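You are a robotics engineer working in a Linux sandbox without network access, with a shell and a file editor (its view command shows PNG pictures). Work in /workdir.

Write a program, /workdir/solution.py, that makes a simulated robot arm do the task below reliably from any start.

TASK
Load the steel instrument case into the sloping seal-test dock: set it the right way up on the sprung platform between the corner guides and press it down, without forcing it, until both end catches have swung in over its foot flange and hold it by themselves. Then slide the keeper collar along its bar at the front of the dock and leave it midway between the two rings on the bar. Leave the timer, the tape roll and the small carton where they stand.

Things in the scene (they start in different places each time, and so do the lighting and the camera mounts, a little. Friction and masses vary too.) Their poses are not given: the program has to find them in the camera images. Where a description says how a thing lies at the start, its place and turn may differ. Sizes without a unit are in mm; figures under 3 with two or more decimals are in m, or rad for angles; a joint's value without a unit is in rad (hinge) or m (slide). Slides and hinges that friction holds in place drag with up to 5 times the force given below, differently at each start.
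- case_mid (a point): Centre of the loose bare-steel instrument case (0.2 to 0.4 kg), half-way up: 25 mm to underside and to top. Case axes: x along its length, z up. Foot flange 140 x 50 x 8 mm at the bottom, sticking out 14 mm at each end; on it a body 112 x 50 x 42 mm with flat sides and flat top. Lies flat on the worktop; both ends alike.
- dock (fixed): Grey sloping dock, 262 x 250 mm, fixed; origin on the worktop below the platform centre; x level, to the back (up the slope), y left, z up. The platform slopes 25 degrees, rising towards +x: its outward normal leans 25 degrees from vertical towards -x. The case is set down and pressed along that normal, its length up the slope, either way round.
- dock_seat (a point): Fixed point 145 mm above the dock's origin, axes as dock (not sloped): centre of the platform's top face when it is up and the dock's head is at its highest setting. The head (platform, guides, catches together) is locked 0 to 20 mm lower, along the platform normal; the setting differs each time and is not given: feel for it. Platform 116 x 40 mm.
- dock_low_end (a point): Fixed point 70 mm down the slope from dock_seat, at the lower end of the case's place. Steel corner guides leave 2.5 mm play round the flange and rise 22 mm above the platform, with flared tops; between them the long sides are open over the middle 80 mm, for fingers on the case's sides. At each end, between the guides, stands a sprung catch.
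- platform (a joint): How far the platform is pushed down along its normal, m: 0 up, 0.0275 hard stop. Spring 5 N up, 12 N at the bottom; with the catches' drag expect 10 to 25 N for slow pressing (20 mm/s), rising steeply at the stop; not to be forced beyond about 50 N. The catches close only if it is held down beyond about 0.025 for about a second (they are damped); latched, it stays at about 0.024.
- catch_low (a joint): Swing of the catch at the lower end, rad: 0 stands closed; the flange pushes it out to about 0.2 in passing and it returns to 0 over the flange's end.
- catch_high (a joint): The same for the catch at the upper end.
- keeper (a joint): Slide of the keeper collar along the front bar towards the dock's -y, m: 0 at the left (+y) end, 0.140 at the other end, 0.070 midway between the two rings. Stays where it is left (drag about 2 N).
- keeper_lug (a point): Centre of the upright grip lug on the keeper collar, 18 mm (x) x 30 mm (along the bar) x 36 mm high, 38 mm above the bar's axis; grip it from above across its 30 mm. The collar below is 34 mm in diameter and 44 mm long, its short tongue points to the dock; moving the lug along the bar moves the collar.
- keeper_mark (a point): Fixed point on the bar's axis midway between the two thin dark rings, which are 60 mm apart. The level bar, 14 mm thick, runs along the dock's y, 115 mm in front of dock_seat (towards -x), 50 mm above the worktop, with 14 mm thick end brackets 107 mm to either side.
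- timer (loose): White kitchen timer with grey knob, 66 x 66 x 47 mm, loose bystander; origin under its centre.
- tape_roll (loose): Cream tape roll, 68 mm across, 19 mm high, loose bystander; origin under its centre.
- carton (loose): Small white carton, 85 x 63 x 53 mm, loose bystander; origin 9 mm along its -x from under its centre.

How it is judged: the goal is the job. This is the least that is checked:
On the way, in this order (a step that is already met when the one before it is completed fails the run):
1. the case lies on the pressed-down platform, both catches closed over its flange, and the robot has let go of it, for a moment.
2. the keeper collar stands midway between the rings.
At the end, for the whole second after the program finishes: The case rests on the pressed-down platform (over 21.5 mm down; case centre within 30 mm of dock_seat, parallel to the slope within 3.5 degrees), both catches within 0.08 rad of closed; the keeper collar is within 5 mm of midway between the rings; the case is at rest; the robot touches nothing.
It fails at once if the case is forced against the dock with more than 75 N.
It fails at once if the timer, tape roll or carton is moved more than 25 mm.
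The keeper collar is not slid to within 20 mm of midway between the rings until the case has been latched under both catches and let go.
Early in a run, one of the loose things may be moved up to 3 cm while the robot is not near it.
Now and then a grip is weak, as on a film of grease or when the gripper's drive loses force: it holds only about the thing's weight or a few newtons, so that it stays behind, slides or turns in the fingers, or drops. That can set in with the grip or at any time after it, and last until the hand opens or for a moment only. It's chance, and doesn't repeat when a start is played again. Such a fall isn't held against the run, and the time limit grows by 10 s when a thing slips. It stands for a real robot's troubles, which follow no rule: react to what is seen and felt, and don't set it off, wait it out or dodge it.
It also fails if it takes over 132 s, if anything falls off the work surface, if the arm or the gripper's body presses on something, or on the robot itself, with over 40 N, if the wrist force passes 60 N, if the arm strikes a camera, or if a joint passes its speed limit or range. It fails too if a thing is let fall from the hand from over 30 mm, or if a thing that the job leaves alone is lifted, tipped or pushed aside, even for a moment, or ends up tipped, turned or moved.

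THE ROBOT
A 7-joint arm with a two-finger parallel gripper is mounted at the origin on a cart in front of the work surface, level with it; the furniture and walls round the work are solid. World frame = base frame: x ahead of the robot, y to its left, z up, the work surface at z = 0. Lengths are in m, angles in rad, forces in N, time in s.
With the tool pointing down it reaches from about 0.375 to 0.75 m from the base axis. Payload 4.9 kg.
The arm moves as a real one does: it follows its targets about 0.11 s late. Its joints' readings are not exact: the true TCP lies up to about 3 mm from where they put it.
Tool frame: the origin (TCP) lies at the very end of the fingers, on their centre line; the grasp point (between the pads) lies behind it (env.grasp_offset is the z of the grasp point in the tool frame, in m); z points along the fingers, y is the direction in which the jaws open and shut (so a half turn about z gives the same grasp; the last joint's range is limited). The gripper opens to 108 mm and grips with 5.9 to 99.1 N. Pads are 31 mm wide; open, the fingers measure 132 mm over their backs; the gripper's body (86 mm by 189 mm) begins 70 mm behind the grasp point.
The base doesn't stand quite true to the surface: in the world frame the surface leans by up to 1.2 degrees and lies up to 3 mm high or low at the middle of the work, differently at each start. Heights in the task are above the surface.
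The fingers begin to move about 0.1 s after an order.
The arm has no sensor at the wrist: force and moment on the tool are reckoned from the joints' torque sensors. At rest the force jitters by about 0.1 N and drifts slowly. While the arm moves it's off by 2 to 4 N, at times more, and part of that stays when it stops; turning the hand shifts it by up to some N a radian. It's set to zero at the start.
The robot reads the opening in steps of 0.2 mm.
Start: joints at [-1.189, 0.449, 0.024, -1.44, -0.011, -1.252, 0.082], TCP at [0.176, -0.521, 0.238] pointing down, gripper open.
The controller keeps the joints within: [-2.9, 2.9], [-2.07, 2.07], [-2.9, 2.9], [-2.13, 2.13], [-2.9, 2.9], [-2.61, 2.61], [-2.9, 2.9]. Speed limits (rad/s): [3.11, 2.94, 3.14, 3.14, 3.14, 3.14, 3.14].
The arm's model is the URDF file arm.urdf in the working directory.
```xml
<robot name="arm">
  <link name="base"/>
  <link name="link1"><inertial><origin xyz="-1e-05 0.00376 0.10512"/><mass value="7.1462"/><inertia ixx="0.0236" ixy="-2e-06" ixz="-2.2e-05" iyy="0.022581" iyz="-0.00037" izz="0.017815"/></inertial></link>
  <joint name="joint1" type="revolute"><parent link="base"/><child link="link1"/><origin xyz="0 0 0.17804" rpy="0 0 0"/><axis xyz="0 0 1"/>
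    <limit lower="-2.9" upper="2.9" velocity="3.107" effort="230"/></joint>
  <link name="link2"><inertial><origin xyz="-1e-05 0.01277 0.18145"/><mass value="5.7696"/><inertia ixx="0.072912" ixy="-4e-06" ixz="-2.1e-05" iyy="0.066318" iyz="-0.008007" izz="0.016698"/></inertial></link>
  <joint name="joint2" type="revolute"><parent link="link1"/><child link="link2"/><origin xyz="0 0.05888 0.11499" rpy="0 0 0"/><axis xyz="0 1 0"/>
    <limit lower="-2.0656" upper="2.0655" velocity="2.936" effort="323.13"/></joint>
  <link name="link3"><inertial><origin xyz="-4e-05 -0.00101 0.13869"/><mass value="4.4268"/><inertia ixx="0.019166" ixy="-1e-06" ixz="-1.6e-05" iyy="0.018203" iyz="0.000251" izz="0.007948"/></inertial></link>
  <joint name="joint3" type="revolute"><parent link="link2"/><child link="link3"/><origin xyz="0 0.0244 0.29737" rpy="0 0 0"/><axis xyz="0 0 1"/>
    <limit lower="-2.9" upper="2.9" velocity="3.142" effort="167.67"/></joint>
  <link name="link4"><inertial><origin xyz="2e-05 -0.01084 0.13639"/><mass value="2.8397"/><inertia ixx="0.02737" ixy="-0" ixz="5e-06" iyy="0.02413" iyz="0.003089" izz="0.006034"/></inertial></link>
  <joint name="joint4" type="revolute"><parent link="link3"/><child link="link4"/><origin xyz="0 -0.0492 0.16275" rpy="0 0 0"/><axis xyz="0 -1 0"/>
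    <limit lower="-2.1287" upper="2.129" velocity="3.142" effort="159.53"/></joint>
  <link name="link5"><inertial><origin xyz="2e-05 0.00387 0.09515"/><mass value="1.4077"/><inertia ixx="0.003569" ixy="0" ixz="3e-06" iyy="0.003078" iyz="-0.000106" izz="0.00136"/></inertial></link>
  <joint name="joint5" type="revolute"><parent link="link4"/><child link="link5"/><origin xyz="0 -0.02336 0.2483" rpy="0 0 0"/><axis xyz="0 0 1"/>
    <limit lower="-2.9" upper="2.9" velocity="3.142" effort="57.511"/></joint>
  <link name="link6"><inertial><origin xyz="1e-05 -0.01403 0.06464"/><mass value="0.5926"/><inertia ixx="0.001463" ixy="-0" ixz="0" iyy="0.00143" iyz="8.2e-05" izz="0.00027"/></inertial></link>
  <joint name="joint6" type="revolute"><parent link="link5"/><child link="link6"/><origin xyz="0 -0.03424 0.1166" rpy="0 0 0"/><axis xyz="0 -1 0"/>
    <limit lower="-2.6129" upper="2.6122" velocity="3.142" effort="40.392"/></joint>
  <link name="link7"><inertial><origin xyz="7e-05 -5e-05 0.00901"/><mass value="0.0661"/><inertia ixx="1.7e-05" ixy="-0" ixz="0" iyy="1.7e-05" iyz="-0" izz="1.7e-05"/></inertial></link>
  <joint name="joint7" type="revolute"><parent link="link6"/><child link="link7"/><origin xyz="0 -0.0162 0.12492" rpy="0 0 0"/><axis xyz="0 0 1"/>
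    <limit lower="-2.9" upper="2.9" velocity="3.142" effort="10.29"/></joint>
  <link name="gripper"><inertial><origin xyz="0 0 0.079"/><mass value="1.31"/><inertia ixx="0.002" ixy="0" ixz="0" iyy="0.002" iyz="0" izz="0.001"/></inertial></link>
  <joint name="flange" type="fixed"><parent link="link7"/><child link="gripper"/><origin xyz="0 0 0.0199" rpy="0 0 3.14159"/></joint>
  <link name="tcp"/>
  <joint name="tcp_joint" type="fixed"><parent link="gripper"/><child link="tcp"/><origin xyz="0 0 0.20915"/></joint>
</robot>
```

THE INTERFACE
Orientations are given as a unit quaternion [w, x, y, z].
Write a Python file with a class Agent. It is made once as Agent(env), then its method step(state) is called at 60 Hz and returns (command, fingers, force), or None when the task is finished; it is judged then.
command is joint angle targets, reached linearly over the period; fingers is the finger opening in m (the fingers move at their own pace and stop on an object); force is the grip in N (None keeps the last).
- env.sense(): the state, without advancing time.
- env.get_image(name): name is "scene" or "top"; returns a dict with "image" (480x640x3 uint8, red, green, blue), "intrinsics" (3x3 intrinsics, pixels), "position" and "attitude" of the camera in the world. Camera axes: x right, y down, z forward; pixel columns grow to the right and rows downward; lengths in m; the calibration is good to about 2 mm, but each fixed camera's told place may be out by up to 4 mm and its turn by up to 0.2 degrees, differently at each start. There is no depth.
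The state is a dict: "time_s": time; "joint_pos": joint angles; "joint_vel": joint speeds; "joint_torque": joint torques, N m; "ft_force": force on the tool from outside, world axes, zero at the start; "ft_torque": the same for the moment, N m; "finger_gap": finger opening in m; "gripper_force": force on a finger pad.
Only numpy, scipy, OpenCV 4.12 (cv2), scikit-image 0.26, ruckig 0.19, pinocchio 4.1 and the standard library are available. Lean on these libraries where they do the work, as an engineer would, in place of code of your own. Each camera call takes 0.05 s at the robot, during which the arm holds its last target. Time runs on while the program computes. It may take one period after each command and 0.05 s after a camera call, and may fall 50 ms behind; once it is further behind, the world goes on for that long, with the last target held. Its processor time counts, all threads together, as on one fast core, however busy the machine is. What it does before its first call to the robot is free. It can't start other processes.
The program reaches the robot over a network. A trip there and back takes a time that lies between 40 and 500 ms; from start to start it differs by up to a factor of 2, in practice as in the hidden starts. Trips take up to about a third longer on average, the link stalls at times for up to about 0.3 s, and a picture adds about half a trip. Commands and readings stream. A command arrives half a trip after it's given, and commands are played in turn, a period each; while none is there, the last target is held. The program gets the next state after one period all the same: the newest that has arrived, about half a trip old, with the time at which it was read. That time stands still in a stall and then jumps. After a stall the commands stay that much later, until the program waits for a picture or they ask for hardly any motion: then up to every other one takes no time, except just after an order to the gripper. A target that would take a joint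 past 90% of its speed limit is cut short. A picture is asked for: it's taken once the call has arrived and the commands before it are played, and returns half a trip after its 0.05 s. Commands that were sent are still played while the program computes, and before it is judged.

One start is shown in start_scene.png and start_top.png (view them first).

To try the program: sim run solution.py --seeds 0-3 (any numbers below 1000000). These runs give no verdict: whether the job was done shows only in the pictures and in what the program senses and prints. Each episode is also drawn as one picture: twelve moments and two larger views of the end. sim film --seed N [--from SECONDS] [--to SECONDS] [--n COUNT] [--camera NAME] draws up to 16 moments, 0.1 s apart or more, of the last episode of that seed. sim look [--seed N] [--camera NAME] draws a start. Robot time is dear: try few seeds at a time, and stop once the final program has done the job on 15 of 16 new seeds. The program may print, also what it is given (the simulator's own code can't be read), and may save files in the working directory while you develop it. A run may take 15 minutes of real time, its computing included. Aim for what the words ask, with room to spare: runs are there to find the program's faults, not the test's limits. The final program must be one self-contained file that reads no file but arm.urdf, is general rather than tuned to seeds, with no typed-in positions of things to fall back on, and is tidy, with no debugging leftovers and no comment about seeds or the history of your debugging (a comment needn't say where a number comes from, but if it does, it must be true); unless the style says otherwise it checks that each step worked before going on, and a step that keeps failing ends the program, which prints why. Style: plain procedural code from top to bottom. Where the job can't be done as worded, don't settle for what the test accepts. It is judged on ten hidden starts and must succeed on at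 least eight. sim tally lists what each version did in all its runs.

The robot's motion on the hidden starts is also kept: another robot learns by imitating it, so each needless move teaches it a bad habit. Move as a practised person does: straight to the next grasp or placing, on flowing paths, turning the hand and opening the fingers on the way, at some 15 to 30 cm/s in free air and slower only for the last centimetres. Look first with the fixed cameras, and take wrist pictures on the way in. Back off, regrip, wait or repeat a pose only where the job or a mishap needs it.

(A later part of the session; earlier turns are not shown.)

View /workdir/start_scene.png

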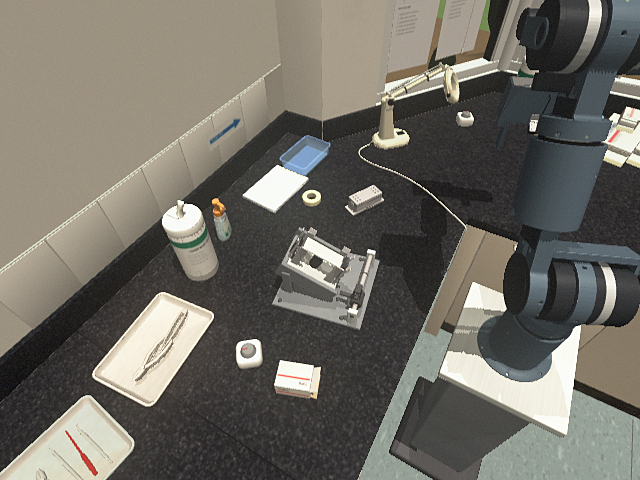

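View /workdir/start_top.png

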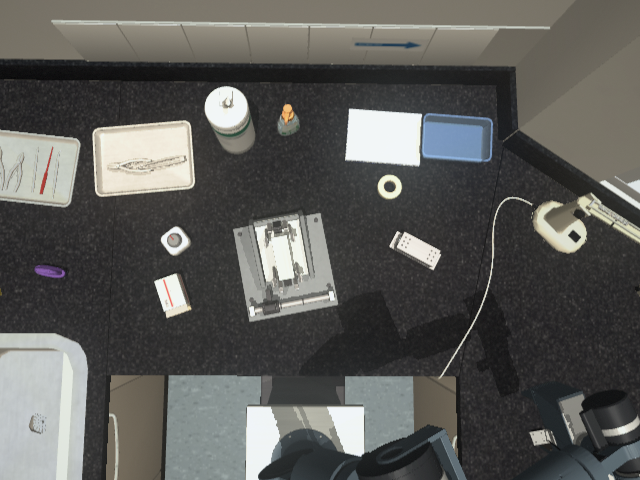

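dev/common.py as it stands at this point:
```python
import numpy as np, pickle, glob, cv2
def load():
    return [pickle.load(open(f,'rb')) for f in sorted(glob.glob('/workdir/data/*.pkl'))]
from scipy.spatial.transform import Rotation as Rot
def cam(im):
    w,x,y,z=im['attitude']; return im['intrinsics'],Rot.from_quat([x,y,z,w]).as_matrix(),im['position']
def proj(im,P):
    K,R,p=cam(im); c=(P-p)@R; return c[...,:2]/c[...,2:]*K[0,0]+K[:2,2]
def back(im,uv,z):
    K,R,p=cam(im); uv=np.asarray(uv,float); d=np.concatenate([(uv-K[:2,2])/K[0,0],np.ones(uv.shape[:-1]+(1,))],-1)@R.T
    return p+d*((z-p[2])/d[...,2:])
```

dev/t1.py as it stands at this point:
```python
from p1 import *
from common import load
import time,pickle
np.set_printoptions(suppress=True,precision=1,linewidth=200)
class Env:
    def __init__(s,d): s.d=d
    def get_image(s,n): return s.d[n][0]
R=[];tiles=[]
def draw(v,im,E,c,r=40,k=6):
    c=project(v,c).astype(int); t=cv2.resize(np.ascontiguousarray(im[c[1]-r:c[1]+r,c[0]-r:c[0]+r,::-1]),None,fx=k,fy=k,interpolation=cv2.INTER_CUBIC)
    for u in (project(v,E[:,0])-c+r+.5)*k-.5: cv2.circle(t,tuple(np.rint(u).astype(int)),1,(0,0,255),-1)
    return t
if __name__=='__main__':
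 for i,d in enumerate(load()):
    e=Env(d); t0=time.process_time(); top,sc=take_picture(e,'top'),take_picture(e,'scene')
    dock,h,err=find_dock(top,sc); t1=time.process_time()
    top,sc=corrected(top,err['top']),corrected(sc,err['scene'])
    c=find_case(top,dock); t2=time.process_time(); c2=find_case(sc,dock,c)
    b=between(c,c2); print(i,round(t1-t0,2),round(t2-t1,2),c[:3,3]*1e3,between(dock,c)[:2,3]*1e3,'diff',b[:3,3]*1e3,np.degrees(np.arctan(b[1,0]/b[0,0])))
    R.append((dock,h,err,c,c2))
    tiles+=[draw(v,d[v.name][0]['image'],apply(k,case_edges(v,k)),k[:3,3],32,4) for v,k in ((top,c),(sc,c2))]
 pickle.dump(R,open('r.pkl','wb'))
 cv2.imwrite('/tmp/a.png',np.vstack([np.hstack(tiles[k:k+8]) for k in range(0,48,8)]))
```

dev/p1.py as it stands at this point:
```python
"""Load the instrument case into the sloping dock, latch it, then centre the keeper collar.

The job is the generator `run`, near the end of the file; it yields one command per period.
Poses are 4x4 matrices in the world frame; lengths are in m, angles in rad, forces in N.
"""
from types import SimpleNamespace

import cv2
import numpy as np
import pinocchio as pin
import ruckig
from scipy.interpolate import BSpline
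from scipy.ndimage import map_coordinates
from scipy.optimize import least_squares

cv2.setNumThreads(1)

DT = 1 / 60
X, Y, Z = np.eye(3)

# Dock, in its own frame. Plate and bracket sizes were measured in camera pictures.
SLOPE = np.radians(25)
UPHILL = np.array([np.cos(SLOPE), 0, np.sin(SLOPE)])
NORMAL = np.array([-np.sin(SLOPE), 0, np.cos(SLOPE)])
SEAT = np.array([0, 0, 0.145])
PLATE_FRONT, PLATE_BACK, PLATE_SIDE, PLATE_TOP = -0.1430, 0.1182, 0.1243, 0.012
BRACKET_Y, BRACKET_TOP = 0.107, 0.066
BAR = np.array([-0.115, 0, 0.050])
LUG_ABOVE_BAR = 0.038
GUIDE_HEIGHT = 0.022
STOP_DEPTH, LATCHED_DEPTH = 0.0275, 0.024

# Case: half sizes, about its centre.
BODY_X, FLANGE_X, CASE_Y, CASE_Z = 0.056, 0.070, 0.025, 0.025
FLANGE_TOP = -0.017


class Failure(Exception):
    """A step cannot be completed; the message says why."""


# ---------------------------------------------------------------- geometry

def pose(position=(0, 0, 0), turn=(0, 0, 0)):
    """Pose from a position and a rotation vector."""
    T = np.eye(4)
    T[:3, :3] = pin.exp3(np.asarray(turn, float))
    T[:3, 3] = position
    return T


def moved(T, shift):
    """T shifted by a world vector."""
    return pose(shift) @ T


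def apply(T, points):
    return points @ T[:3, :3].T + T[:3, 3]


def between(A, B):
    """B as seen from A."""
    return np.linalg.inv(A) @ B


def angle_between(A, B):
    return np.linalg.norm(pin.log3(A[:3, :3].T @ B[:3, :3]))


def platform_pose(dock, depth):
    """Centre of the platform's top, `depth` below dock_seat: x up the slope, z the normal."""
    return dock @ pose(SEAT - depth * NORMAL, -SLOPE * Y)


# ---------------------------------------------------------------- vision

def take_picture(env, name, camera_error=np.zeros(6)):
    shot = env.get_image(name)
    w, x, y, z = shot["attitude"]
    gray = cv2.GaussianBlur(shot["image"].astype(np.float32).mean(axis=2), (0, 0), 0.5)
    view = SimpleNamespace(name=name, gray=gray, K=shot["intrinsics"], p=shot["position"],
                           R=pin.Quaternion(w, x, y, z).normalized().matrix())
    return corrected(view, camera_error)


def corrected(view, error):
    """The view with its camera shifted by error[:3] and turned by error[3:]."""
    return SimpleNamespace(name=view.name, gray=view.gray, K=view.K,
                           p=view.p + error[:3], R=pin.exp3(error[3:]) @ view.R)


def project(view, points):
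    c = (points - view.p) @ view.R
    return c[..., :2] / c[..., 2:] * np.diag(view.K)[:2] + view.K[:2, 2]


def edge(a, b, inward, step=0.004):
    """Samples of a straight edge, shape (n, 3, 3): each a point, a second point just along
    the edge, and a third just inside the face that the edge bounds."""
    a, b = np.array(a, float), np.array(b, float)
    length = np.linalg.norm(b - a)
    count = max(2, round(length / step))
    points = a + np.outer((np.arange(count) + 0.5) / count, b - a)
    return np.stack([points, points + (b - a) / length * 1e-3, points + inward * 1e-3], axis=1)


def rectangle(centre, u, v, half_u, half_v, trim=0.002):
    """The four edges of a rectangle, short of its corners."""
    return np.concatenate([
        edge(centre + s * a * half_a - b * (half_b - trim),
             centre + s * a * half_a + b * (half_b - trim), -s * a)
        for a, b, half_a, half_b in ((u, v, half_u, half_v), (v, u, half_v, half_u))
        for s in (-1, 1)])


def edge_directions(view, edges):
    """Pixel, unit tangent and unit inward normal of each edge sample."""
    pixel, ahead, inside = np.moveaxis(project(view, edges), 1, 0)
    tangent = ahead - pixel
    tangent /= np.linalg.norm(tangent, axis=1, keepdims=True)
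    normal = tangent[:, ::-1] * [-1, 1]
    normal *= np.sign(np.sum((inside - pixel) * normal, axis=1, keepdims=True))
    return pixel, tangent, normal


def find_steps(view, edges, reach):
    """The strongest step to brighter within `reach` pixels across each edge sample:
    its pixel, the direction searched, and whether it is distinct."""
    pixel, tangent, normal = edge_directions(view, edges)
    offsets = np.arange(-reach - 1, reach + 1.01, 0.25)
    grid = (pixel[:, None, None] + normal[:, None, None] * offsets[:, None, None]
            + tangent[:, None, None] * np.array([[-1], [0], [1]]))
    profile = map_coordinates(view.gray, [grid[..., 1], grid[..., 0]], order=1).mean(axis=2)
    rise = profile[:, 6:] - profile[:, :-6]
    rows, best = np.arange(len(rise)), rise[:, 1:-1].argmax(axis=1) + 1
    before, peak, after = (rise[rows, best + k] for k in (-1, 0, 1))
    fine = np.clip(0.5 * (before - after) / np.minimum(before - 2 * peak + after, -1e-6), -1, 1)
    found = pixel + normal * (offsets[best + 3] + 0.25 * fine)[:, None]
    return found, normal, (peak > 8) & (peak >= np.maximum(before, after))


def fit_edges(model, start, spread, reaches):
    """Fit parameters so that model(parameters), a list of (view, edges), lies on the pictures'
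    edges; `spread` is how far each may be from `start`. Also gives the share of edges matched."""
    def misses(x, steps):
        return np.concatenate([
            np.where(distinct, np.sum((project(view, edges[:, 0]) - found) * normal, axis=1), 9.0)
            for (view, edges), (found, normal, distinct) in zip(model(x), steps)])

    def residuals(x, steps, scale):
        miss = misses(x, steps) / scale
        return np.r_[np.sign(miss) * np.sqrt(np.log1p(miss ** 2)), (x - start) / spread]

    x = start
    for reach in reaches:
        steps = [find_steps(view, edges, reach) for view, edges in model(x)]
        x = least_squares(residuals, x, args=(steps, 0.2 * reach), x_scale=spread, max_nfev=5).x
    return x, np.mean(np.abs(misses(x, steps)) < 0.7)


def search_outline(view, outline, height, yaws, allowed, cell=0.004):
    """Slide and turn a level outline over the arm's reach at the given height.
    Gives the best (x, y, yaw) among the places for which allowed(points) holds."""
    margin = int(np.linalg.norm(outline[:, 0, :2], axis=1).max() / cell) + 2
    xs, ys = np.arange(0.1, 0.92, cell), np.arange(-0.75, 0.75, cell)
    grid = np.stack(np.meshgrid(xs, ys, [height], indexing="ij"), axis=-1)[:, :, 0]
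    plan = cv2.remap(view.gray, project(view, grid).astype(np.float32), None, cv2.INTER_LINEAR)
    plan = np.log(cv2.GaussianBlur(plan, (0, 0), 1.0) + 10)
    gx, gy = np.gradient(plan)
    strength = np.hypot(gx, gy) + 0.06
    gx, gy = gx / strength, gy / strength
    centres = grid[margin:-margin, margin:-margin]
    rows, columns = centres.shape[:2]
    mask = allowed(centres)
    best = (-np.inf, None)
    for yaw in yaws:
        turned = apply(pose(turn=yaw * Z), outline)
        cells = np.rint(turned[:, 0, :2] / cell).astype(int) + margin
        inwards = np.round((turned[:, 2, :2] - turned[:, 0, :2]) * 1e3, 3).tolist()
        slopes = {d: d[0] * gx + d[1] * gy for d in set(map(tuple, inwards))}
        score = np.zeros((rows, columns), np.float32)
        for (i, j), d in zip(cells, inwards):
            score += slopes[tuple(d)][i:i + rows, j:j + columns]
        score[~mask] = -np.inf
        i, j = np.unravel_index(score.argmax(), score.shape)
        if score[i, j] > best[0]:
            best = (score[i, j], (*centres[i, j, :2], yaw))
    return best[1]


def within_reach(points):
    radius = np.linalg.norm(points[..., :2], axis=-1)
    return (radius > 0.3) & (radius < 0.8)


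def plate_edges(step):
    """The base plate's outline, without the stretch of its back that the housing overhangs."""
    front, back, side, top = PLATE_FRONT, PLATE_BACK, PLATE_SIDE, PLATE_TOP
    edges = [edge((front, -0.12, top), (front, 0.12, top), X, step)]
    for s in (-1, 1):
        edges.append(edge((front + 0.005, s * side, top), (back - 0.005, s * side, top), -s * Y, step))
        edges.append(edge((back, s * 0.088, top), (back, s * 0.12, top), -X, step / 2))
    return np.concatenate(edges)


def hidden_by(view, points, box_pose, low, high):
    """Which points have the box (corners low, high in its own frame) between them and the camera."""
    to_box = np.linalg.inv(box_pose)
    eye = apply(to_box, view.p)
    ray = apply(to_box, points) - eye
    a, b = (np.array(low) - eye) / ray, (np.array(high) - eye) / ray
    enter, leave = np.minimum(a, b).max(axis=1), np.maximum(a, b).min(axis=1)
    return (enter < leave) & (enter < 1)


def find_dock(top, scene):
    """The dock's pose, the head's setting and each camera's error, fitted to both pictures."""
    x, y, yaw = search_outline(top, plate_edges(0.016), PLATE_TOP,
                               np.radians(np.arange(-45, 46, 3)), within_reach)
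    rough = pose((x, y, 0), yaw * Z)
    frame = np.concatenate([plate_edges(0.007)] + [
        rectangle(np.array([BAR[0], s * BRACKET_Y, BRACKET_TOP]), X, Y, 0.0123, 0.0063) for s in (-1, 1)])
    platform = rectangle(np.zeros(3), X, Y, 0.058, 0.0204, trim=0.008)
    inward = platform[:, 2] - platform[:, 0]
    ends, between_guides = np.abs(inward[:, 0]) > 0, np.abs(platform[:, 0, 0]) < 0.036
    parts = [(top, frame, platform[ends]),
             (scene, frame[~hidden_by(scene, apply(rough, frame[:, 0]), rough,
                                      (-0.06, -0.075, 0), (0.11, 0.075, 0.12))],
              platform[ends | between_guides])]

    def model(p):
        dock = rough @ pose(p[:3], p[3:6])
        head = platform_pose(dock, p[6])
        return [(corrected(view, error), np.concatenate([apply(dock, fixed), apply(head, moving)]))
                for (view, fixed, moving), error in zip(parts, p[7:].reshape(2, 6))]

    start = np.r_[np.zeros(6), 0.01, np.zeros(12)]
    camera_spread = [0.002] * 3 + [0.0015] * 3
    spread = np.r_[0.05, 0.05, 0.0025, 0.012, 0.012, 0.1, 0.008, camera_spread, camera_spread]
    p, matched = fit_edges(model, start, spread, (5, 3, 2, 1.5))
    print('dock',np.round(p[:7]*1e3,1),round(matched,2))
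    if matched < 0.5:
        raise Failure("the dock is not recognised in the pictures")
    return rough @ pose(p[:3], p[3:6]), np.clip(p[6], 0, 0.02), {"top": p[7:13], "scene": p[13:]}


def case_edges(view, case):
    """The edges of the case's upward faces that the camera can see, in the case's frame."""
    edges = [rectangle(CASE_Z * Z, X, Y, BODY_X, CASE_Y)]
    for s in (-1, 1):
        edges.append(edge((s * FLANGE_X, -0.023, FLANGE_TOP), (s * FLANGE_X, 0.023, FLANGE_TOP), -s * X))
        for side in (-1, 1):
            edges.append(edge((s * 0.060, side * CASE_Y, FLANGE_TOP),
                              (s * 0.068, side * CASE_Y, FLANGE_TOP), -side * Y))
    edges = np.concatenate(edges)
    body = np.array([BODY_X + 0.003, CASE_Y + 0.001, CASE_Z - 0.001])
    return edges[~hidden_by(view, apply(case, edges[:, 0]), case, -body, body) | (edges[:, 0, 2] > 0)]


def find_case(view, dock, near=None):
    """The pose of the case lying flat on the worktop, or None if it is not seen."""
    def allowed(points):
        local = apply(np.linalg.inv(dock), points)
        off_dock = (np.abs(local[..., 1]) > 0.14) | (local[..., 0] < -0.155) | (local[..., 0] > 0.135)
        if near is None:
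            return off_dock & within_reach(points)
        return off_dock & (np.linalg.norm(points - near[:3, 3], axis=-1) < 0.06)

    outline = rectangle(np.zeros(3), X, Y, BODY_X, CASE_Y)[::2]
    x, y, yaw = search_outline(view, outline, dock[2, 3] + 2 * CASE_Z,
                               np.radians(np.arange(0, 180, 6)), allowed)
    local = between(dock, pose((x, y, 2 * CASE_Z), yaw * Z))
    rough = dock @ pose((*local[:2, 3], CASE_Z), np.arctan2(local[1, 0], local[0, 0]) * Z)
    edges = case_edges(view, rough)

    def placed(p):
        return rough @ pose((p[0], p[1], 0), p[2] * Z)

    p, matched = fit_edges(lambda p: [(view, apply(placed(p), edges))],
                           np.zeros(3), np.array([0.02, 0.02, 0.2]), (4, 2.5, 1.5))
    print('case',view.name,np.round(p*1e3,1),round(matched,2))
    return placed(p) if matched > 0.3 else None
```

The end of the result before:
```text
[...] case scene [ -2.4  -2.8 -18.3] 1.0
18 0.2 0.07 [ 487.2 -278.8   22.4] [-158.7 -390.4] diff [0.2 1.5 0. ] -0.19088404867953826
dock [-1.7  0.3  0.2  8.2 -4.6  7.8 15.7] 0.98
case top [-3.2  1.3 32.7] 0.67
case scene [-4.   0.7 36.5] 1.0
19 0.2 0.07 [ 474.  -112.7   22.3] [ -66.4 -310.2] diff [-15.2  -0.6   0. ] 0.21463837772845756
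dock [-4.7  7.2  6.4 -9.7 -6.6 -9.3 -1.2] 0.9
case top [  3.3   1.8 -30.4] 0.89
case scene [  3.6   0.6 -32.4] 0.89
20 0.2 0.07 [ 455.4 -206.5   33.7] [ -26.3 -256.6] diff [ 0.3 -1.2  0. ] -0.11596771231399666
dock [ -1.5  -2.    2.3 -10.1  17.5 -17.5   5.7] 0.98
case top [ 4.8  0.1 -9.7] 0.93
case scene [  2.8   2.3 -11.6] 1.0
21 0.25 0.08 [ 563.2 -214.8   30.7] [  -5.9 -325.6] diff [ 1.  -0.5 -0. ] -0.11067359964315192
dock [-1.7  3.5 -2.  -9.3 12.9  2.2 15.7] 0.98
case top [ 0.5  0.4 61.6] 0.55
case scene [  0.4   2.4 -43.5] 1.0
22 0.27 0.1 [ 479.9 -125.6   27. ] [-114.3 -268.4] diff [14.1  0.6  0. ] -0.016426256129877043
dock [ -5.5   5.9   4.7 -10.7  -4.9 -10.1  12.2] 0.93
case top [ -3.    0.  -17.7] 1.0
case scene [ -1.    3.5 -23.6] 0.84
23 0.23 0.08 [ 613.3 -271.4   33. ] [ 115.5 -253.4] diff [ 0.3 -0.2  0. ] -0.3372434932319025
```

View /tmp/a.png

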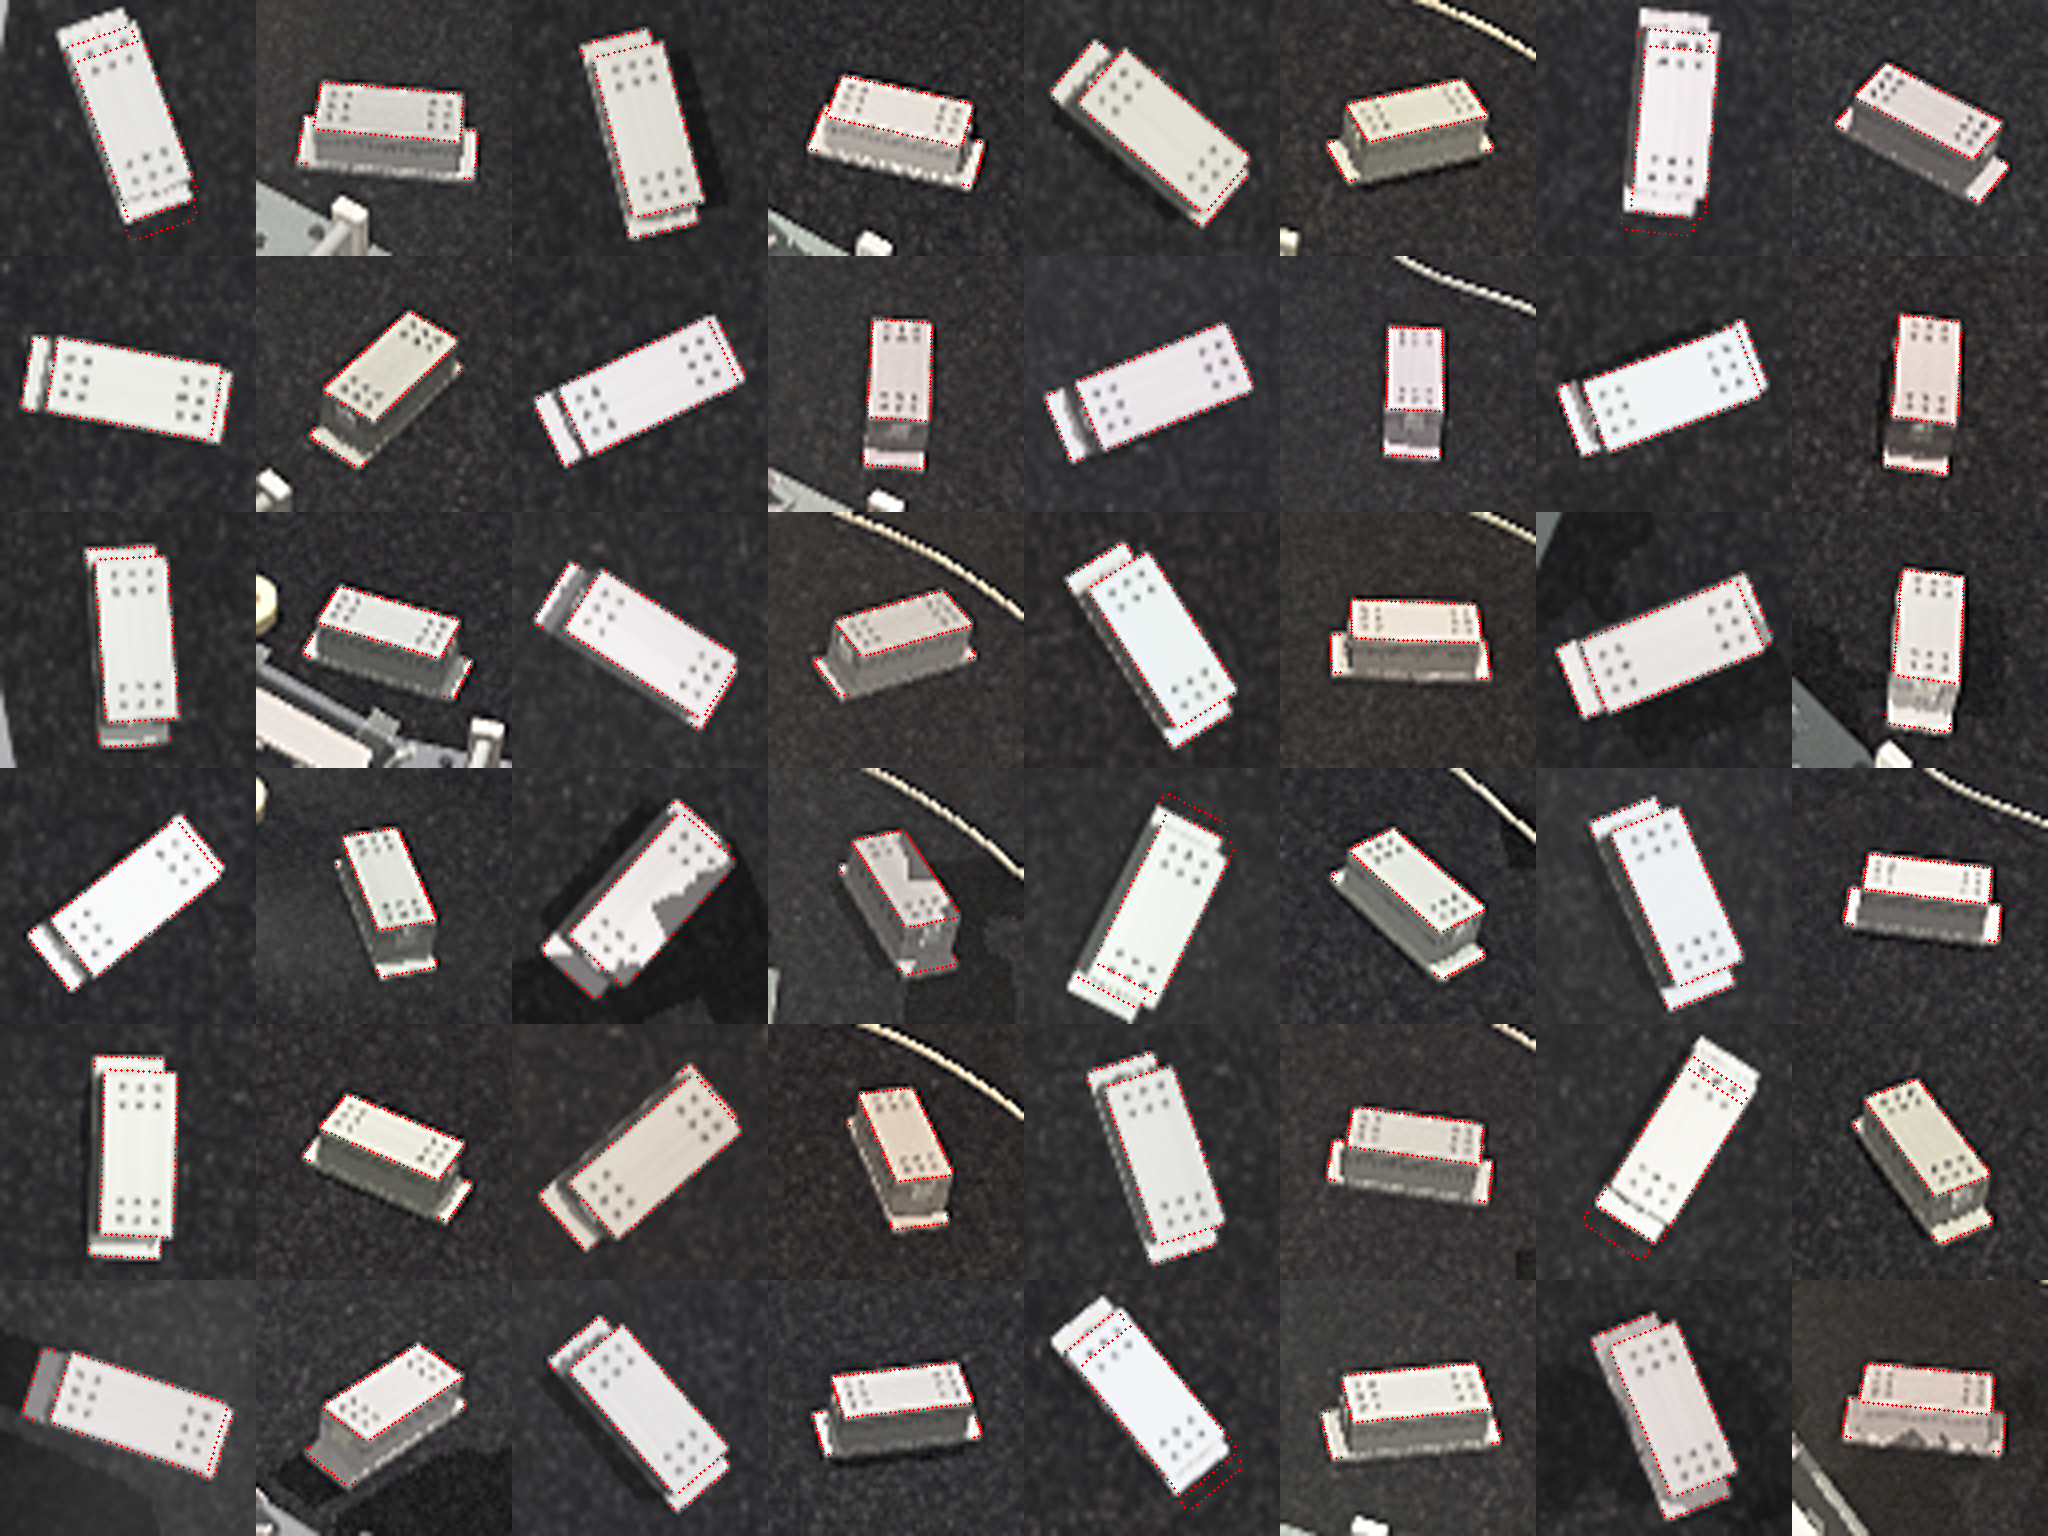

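```bash
cd /workdir/dev; python3 - <<'E'
s=open('p1.py').read()
s=s.replace('''    p, matched = fit_edges(lambda p: [(view, apply(placed(p), edges))],
                           np.zeros(3), np.array([0.02, 0.02, 0.2]), (4, 2.5, 1.5))
''','''    # The search can take a flange end for a body end, so the fit also starts to either side.
    p, matched = max((fit_edges(lambda p: [(view, apply(placed(p), edges))], shift * X,
                                np.array([0.02, 0.02, 0.2]), (4, 2.5, 1.5))
                      for shift in (-0.013, 0, 0.013)), key=lambda fit: fit[1])
''')
s+='''

def find_collar(view, dock):
    """The collar's y in the dock's frame, from the stretch of the bright bar that it hides."""
    ys = np.arange(-0.098, 0.098, 0.0005)
    bar = apply(dock, BAR + 0.007 * Z + np.outer(ys, Y))
    u, v = project(view, bar).T
    shade = np.log(map_coordinates(view.gray, [v, u], order=1) + 40)
    rise = np.zeros(len(ys))
    rise[4:-4] = shade[8:] - shade[:-8]

    def score(y):
        collar = dock @ pose(BAR + y * Y)
        hidden = np.flatnonzero(
            hidden_by(view, bar, collar, (-0.014, -0.022, 0), (0.014, 0.022, 0.016))
            | hidden_by(view, bar, collar, (-0.009, -0.015, 0), (0.009, 0.015, 0.056)))
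        return rise[hidden[-1]] - rise[hidden[0]]

    places = np.arange(-0.072, 0.073, 0.001)
    scores = [score(y) for y in places]
    print('collar',view.name,round(places[np.argmax(scores)],4),round(max(scores),2))
    return places[np.argmax(scores)] if max(scores) > 0.3 else None
'''
open('p1.py','w').write(s)
E
cat > p2.py <<'E'


# ---------------------------------------------------------------- motion

def tool_pose(arm, q):
    pin.framesForwardKinematics(arm.model, arm.data, q)
    return arm.data.oMf[arm.tcp].homogeneous.copy()


def solve_joints(arm, target, q, rounds=3):
    """Joint angles near q that put the tool at target, drawing the elbow's swivel to zero."""
    for _ in range(rounds):
        now = tool_pose(arm, q)
        error = np.r_[target[:3, 3] - now[:3, 3], pin.log3(target[:3, :3] @ now[:3, :3].T), -0.01 * q[2]]
        jacobian = pin.computeFrameJacobian(arm.model, arm.data, q, arm.tcp, pin.LOCAL_WORLD_ALIGNED)
        q = q + np.linalg.solve(np.vstack([jacobian, np.eye(7)[2]]), error)
    return q


def send(arm, target):
    """Command one period."""
    arm.q = solve_joints(arm, target, arm.q)
    arm.target = target
    yield arm.q, arm.opening, arm.grip


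def hold(arm, seconds):
    for _ in range(round(seconds / DT)):
        yield arm.q, arm.opening, arm.grip


def path(start, goal, via, speed):
    """Poses, one per period, along a smooth curve that the `via` points draw towards them."""
    points = np.array([start[:3, 3], *via, goal[:3, 3]])
    degree = min(2, len(points) - 1)
    knots = np.r_[np.zeros(degree), np.linspace(0, 1, len(points) - degree + 1), np.ones(degree)]
    curve = BSpline(knots, points, degree)(np.linspace(0, 1, 600))
    along = np.r_[0, np.cumsum(np.linalg.norm(np.diff(curve, axis=0), axis=1))] + np.linspace(0, 1e-6, 600)
    turn = pin.log3(start[:3, :3].T @ goal[:3, :3])
    length = max(along[-1], 0.18 * np.linalg.norm(turn))
    limits, timing = ruckig.InputParameter(1), ruckig.Trajectory(1)
    limits.target_position = [length]
    limits.max_velocity, limits.max_acceleration, limits.max_jerk = [speed], [0.7], [4.0]
    ruckig.Ruckig(1).calculate(limits, timing)
    for t in np.arange(DT, timing.duration + DT, DT):
        share = timing.at_time(min(t, timing.duration))[0][0] / length
        turned = np.clip((share - 0.08) / 0.84, 0, 1)
        T = start @ pose(turn=turn * turned ** 2 * (3 - 2 * turned))
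        T[:3, 3] = [np.interp(share * along[-1], along, column) for column in curve.T]
        yield T


def move(arm, goal, via=(), speed=0.28):
    for T in path(arm.target, goal, via, speed):
        yield from send(arm, T)


def hand_over(frame, height, flip):
    """Tool pose pointing down the frame's z at `height`, jaws along its y."""
    return frame @ pose(height * Z, np.pi * (X if flip else Y))


def make_arm(env):
    model = pin.buildModelFromUrdf("arm.urdf")
    state = env.sense()
    arm = SimpleNamespace(env=env, model=model, data=model.createData(), tcp=model.getFrameId("tcp"),
                          state=state, q=np.array(state["joint_pos"]), opening=state["finger_gap"], grip=60.0)
    arm.target = tool_pose(arm, arm.q)
    return arm
E
cat p1.py p2.py > p12.py
cat > t2.py <<'E'
from p12 import *
from common import load
from t1 import Env
import pickle,os
R=pickle.load(open('r.pkl','rb')); D=load(); os.chdir('..')
np.set_printoptions(suppress=True,precision=2,linewidth=200)
class E0:
    def sense(s): return dict(joint_pos=[-1.189, 0.449, 0.024, -1.44, -0.011, -1.252, 0.082],finger_gap=.1)
arm=make_arm(E0()); print(arm.target)
for d,(dock,h,err,c,c2) in zip(D,R):
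    for n in ('top','scene'): find_collar(take_picture(Env(d),n,err[n]),dock)
for dock,h,err,c,c2 in R:
    o=[]
    for T in (hand_over(c2,-.01,0),hand_over(platform_pose(dock,h),.06,0),hand_over(platform_pose(dock,h),-.015,0),hand_over(dock@pose(BAR),.028,0)):
        q=arm.q.copy()
        for P in path(arm.target,T,[],1): q=solve_joints(arm,P,q)
        o.append(q[[1,3,4,5,6]])
    print(*o)
E
python3 t2.py
```

```text
[[ 0.32 -0.95  0.    0.18]
 [-0.95 -0.32 -0.   -0.52]
 [ 0.   -0.   -1.    0.24]
 [ 0.    0.    0.    1.  ]]
collar top 0.068 1.15
collar scene 0.068 1.03
collar top 0.057 0.74
collar scene 0.055 0.93
collar top 0.045 0.66
collar scene 0.044 0.67
collar top 0.069 0.99
collar scene 0.067 0.74
collar top 0.062 1.08
collar scene 0.062 1.16
collar top 0.044 0.85
collar scene 0.044 0.98
collar top 0.048 0.91
collar scene 0.046 0.88
collar top 0.051 1.06
collar scene 0.051 1.51
collar top 0.06 0.95
collar scene 0.059 0.91
collar top 0.062 0.79
collar scene 0.062 0.98
collar top 0.038 1.31
collar scene 0.037 1.29
collar top 0.034 0.91
collar scene 0.033 0.87
collar top 0.046 1.26
collar scene 0.045 1.03
collar top 0.053 0.76
collar scene 0.053 0.69
collar top 0.061 0.91
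collar scene 0.062 1.23
collar top 0.059 0.85
collar scene 0.06 1.11
collar top 0.036 1.24
collar scene 0.037 0.95
collar top 0.064 0.85
collar scene 0.063 1.1
collar top 0.064 0.99
collar scene 0.065 0.94
collar top 0.067 0.93
collar scene 0.068 1.12
collar top 0.053 0.64
collar scene 0.052 0.68
collar top 0.055 0.56
collar scene 0.058 0.95
collar top 0.056 0.85
collar scene 0.055 0.56
collar top 0.068 0.64
collar scene 0.067 0.66
[ 0.7  -1.72  0.02 -0.73  2.69] [ 0.4  -1.79 -0.35 -0.59  3.9 ] [ 0.54 -1.79 -0.42 -0.45  3.96] [ 0.6  -1.67  0.02 -0.87  3.59]
[ 0.73 -1.66  0.01 -0.75  2.66] [ 0.3  -1.92 -0.3  -0.52  3.75] [ 0.46 -1.93 -0.39 -0.37  3.83] [ 0.53 -1.81  0.02 -0.79  3.47]
[ 0.8  -1.5  -0.02 -0.85  1.84] [ 0.37 -1.78  0.09 -0.58  2.95] [ 0.52 -1.77  0.11 -0.44  2.94] [ 0.59 -1.72 -0.   -0.85  3.03]
[ 0.65 -1.84  0.   -0.63 -0.22] [ 0.31 -1.87  0.22 -0.54  2.7 ] [ 0.46 -1.86  0.27 -0.4   2.65] [ 0.53 -1.83 -0.01 -0.76  2.9 ]
[ 0.65 -1.84  0.03 -0.64  1.58] [ 0.46 -1.75 -0.47 -0.63  4.2 ] [ 0.6  -1.75 -0.56 -0.5   4.27] [ 0.63 -1.62  0.02 -0.87  3.8 ]
[ 0.73 -1.65 -0.02 -0.78  0.95] [ 0.33 -1.9  -0.31 -0.54  3.76] [ 0.48 -1.91 -0.41 -0.38  3.84] [ 0.54 -1.8  -0.   -0.82  3.49]
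[ 0.94 -1.18 -0.01 -1.03  0.71] [ 0.23 -2.01 -0.19 -0.49  3.5 ] [ 0.39 -2.03 -0.26 -0.32  3.57] [ 0.46 -1.94  0.   -0.76  3.33]
[ 0.58 -2.01  0.02 -0.55  0.88] [ 0.3  -1.96 -0.55 -0.69  4.49] [ 0.44 -2.   -0.69 -0.52  4.61] [ 0.5  -1.87  0.02 -0.76  3.99]
[ 0.85 -1.4  -0.02 -0.91  2.85] [ 0.26 -1.97  0.06 -0.49  3.  ] [ 0.42 -1.97  0.08 -0.33  2.98] [ 0.48 -1.93 -0.01 -0.75  3.07]
[ 0.8  -1.51  0.   -0.85  1.61] [ 0.43 -1.79 -0.46 -0.66  4.21] [ 0.56 -1.8  -0.55 -0.51  4.29] [ 0.6  -1.67  0.02 -0.88  3.81]
[ 0.82 -1.45 -0.01 -0.88  2.2 ] [ 0.39 -1.83 -0.35 -0.56  3.84] [ 0.54 -1.83 -0.43 -0.42  3.91] [ 0.59 -1.71 -0.   -0.85  3.54]
[ 0.55 -2.06 -0.02 -0.53  1.  ] [ 0.23 -2.11 -0.62 -0.6   4.46] [ 0.38 -2.15 -0.85 -0.42  4.66] [ 0.43 -2.01 -0.02 -0.7   3.92]
[ 0.74 -1.63 -0.02 -0.76  0.61] [ 0.28 -1.99 -0.4  -0.5   3.87] [ 0.43 -2.01 -0.55 -0.33  4.01] [ 0.51 -1.88 -0.03 -0.75  3.53]
[ 0.7  -1.73 -0.01 -0.71  0.2 ] [ 0.28 -1.88  0.34 -0.61  2.4 ] [ 0.44 -1.88  0.42 -0.47  2.33] [ 0.5  -1.88 -0.01 -0.75  2.72]
[ 0.6  -1.94 -0.01 -0.61 -0.03] [ 0.3  -1.96 -0.47 -0.59  4.15] [ 0.45 -1.99 -0.61 -0.42  4.27] [ 0.5  -1.86  0.01 -0.79  3.73]
[ 0.97 -1.17  0.02 -1.01  2.29] [ 0.4  -1.86 -0.52 -0.63  4.35] [ 0.54 -1.87 -0.64 -0.48  4.45] [ 0.57 -1.74  0.02 -0.81  3.88]
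[ 0.73 -1.64 -0.02 -0.77  2.83] [ 0.28 -1.92  0.02 -0.52  3.07] [ 0.43 -1.92  0.03 -0.36  3.06] [ 0.51 -1.87 -0.02 -0.78  3.11]
[ 0.77 -1.59  0.02 -0.79  0.3 ] [ 0.21 -2.08 -0.47 -0.54  4.14] [ 0.37 -2.12 -0.67 -0.35  4.31] [ 0.44 -1.98  0.02 -0.72  3.68]
[ 0.73 -1.66  0.01 -0.73  2.39] [ 0.31 -1.95 -0.21 -0.45  3.52] [ 0.47 -1.94 -0.29 -0.3   3.59] [ 0.53 -1.84 -0.01 -0.76  3.33]
[ 0.65 -1.84  0.01 -0.64  0.41] [ 0.31 -1.99 -0.49 -0.52  4.13] [ 0.47 -2.   -0.67 -0.36  4.29] [ 0.51 -1.86  0.01 -0.76  3.69]
[ 0.63 -1.85 -0.02 -0.66  1.59] [ 0.17 -2.11 -0.47 -0.52  4.04] [ 0.34 -2.15 -0.68 -0.33  4.22] [ 0.42 -2.01 -0.02 -0.71  3.63]
[ 0.8  -1.48 -0.01 -0.88  2.14] [ 0.46 -1.69 -0.4  -0.69  4.04] [ 0.59 -1.69 -0.46 -0.56  4.09] [ 0.65 -1.57  0.   -0.94  3.72]
[ 0.65 -1.83 -0.02 -0.67  2.32] [ 0.28 -2.01 -0.27 -0.46  3.62] [ 0.44 -2.02 -0.38 -0.29  3.73] [ 0.49 -1.91 -0.01 -0.76  3.39]
[ 0.91 -1.24 -0.01 -0.98  2.4 ] [ 0.3  -1.98 -0.48 -0.54  4.07] [ 0.45 -2.   -0.64 -0.37  4.21] [ 0.5  -1.87 -0.02 -0.77  3.66]
```

```bash
cd /workdir/dev; cat > t3.py <<'E'
from p12 import *
import os; os.chdir('..')
np.set_printoptions(suppress=True,precision=2,linewidth=200)
class E0:
    def sense(s): return dict(joint_pos=[-1.189, 0.449, 0.024, -1.44, -0.011, -1.252, 0.082],finger_gap=.1)
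arm=make_arm(E0())
def sj(target,q,sw):
    for _ in range(4):
        now = tool_pose(arm, q)
        error = np.r_[target[:3, 3] - now[:3, 3], pin.log3(target[:3, :3] @ now[:3, :3].T), sw- q[2]]
        J= pin.computeFrameJacobian(arm.model, arm.data, q, arm.tcp, pin.LOCAL_WORLD_ALIGNED)
        q = q + np.linalg.solve(np.vstack([J, np.eye(7)[2]]), error)
    return q
for x,y,a in ((.52,.06,-24),(.52,0,0),(.52,-.05,25),(.52,-.05,-25),(.52,.1,25),(.5,.03,-25)):
  print(x,y,a)
  for sw in (-1,-.6,-.3,0,.3,.6,1):
    o=[]
    for h in (.06,-.015):
        T=hand_over(platform_pose(pose((x,y,0),np.radians(a)*Z),.02),h,1); q=arm.q.copy(); PP=list(path(arm.target,T,[(.5,-.3,.3)],1))
        for k,P in enumerate(PP): q=sj(P,q,sw*k/len(PP))
        o.append(q)
    print('  ',sw,*o)
E
python3 t3.py
```

```text
0.52 0.06 -24
   -1 [ 1.1   0.67 -0.99 -1.85  0.48 -0.58  0.37] [ 0.97  0.86 -0.99 -1.82  0.87 -0.54  0.02]
   -0.6 [ 0.9   0.43 -0.6  -1.97 -0.15 -0.51  0.92] [ 0.81  0.61 -0.6  -1.95  0.09 -0.34  0.7 ]
   -0.3 [ 0.67  0.31 -0.3  -2.05 -0.45 -0.53  1.18] [ 0.59  0.48 -0.3  -2.07 -0.52 -0.33  1.24]
   0 [ 0.41  0.24  0.   -2.12 -0.62 -0.57  1.32] [ 0.33  0.4   0.   -2.16 -0.87 -0.39  1.54]
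   0.3 [ 0.15  0.19  0.3  -2.18 -0.72 -0.6   1.42] [ 0.08  0.35  0.3  -2.23 -1.05 -0.46  1.69]
   0.6 [-0.11  0.16  0.6  -2.24 -0.77 -0.63  1.49] [-0.16  0.34  0.6  -2.28 -1.15 -0.55  1.8 ]
   1 [-0.44  0.12  0.99 -2.31 -0.8  -0.66  1.58] [-0.46  0.36  0.99 -2.35 -1.21 -0.68  1.9 ]
0.52 0 0
   -1 [ 0.8   0.57 -0.99 -1.89  0.88 -0.62 -0.67] [ 0.69  0.79 -0.99 -1.86  1.25 -0.66 -0.99]
   -0.6 [ 0.6   0.35 -0.6  -1.98  0.38 -0.45 -0.23] [ 0.52  0.55 -0.6  -1.94  0.8  -0.39 -0.63]
   -0.3 [ 0.37  0.25 -0.3  -2.07  0.08 -0.41  0.03] [ 0.33  0.44 -0.3  -2.03  0.34 -0.26 -0.22]
   0 [ 0.11  0.17  0.   -2.15 -0.12 -0.39  0.22] [ 0.1   0.36  0.   -2.16 -0.22 -0.19  0.31]
   0.3 [-0.16  0.12  0.3  -2.22 -0.25 -0.38  0.34] [-0.18  0.31  0.3  -2.28 -0.78 -0.18  0.83]
   0.6 [-0.42  0.08  0.6  -2.28 -0.31 -0.38  0.43] [-0.45  0.29  0.6  -2.36 -1.1  -0.22  1.14]
   1 [-0.76  0.03  0.99 -2.35 -0.33 -0.37  0.5 ] [-0.76  0.3   0.99 -2.42 -1.27 -0.33  1.34]
0.52 -0.05 25
   -1 [ 0.42  0.63 -0.99 -1.78  1.1  -0.97 -1.5 ] [ 0.4   0.82 -0.99 -1.79  1.33 -0.98 -1.65]
   -0.6 [ 0.22  0.41 -0.6  -1.85  0.79 -0.76 -1.28] [ 0.21  0.59 -0.6  -1.84  1.03 -0.7  -1.47]
   -0.3 [ 0.01  0.31 -0.3  -1.91  0.6  -0.68 -1.13] [ 0.03  0.48 -0.3  -1.91  0.8  -0.56 -1.3 ]
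   0 [-0.23  0.24  0.   -1.98  0.46 -0.62 -1.  ] [-0.19  0.4   0.   -1.98  0.58 -0.47 -1.1 ]
   0.3 [-0.47  0.19  0.3  -2.05  0.36 -0.59 -0.9 ] [-0.41  0.35  0.3  -2.06  0.36 -0.4  -0.89]
   0.6 [-0.72  0.15  0.6  -2.11  0.29 -0.56 -0.81] [-0.64  0.32  0.6  -2.15  0.12 -0.34 -0.64]
   1 [-1.05  0.12  0.99 -2.18  0.23 -0.52 -0.7 ] [-0.94  0.32  0.99 -2.27 -0.27 -0.3  -0.22]
0.52 -0.05 -25
   -1 [ 0.84  0.62 -0.99 -1.88  0.61 -0.55  0.02] [ 0.71  0.83 -0.99 -1.84  1.03 -0.55 -0.36]
   -0.6 [ 0.64  0.39 -0.6  -2.   -0.03 -0.44  0.59] [ 0.55  0.59 -0.6  -1.96  0.33 -0.31  0.24]
   -0.3 [ 0.41  0.28 -0.3  -2.09 -0.36 -0.44  0.87] [ 0.34  0.46 -0.3  -2.09 -0.37 -0.24  0.88]
   0 [ 0.14  0.2   0.   -2.16 -0.54 -0.47  1.03] [ 0.07  0.38  0.   -2.2  -0.86 -0.27  1.31]
   0.3 [-0.12  0.15  0.3  -2.23 -0.65 -0.49  1.13] [-0.19  0.33  0.3  -2.27 -1.09 -0.34  1.52]
   0.6 [-0.39  0.11  0.6  -2.28 -0.7  -0.5   1.21] [-0.44  0.31  0.6  -2.33 -1.2  -0.42  1.63]
   1 [-0.72  0.07  0.99 -2.35 -0.72 -0.52  1.29] [-0.74  0.33  0.99 -2.39 -1.27 -0.54  1.74]
0.52 0.1 25
   -1 [ 0.84  0.6  -0.99 -1.83  1.03 -0.78 -1.1 ] [ 0.78  0.8  -0.99 -1.82  1.32 -0.81 -1.32]
   -0.6 [ 0.64  0.38 -0.6  -1.91  0.65 -0.58 -0.8 ] [ 0.6   0.57 -0.6  -1.88  0.97 -0.53 -1.09]
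   -0.3 [ 0.43  0.28 -0.3  -1.98  0.41 -0.51 -0.6 ] [ 0.41  0.46 -0.3  -1.95  0.66 -0.4  -0.84]
   0 [ 0.18  0.21  0.   -2.05  0.24 -0.47 -0.44] [ 0.2   0.38  0.   -2.04  0.33 -0.31 -0.53]
   0.3 [-0.07  0.15  0.3  -2.13  0.11 -0.44 -0.32] [-0.03  0.33  0.3  -2.15 -0.04 -0.25 -0.17]
   0.6 [-0.33  0.11  0.6  -2.19  0.04 -0.43 -0.22] [-0.28  0.3   0.6  -2.26 -0.45 -0.22  0.24]
   1 [-0.67  0.07  0.99 -2.26 -0.02 -0.41 -0.11] [-0.62  0.32  0.99 -2.37 -0.94 -0.25  0.74]
0.5 0.03 -25
   -1 [ 1.09  0.61 -0.99 -1.92  0.44 -0.54  0.37] [ 0.94  0.82 -0.99 -1.88  0.89 -0.5  -0.06]
   -0.6 [ 0.87  0.37 -0.6  -2.04 -0.21 -0.48  0.95] [ 0.77  0.57 -0.6  -2.02  0.06 -0.3   0.69]
   -0.3 [ 0.63  0.26 -0.3  -2.12 -0.48 -0.51  1.18] [ 0.54  0.44 -0.3  -2.15 -0.6  -0.29  1.28]
   0 [ 0.36  0.19  0.   -2.18 -0.63 -0.54  1.31] [ 0.28  0.36  0.   -2.23 -0.94 -0.35  1.57]
   0.3 [ 0.1   0.14  0.3  -2.25 -0.71 -0.56  1.39] [ 0.02  0.31  0.3  -2.3  -1.1  -0.42  1.72]
   0.6 [-0.17  0.1   0.6  -2.3  -0.74 -0.58  1.45] [-0.23  0.29  0.6  -2.36 -1.18 -0.5   1.81]
   1 [-0.51  0.06  0.99 -2.37 -0.74 -0.6   1.51] [-0.53  0.3   0.99 -2.42 -1.23 -0.61  1.91]
```

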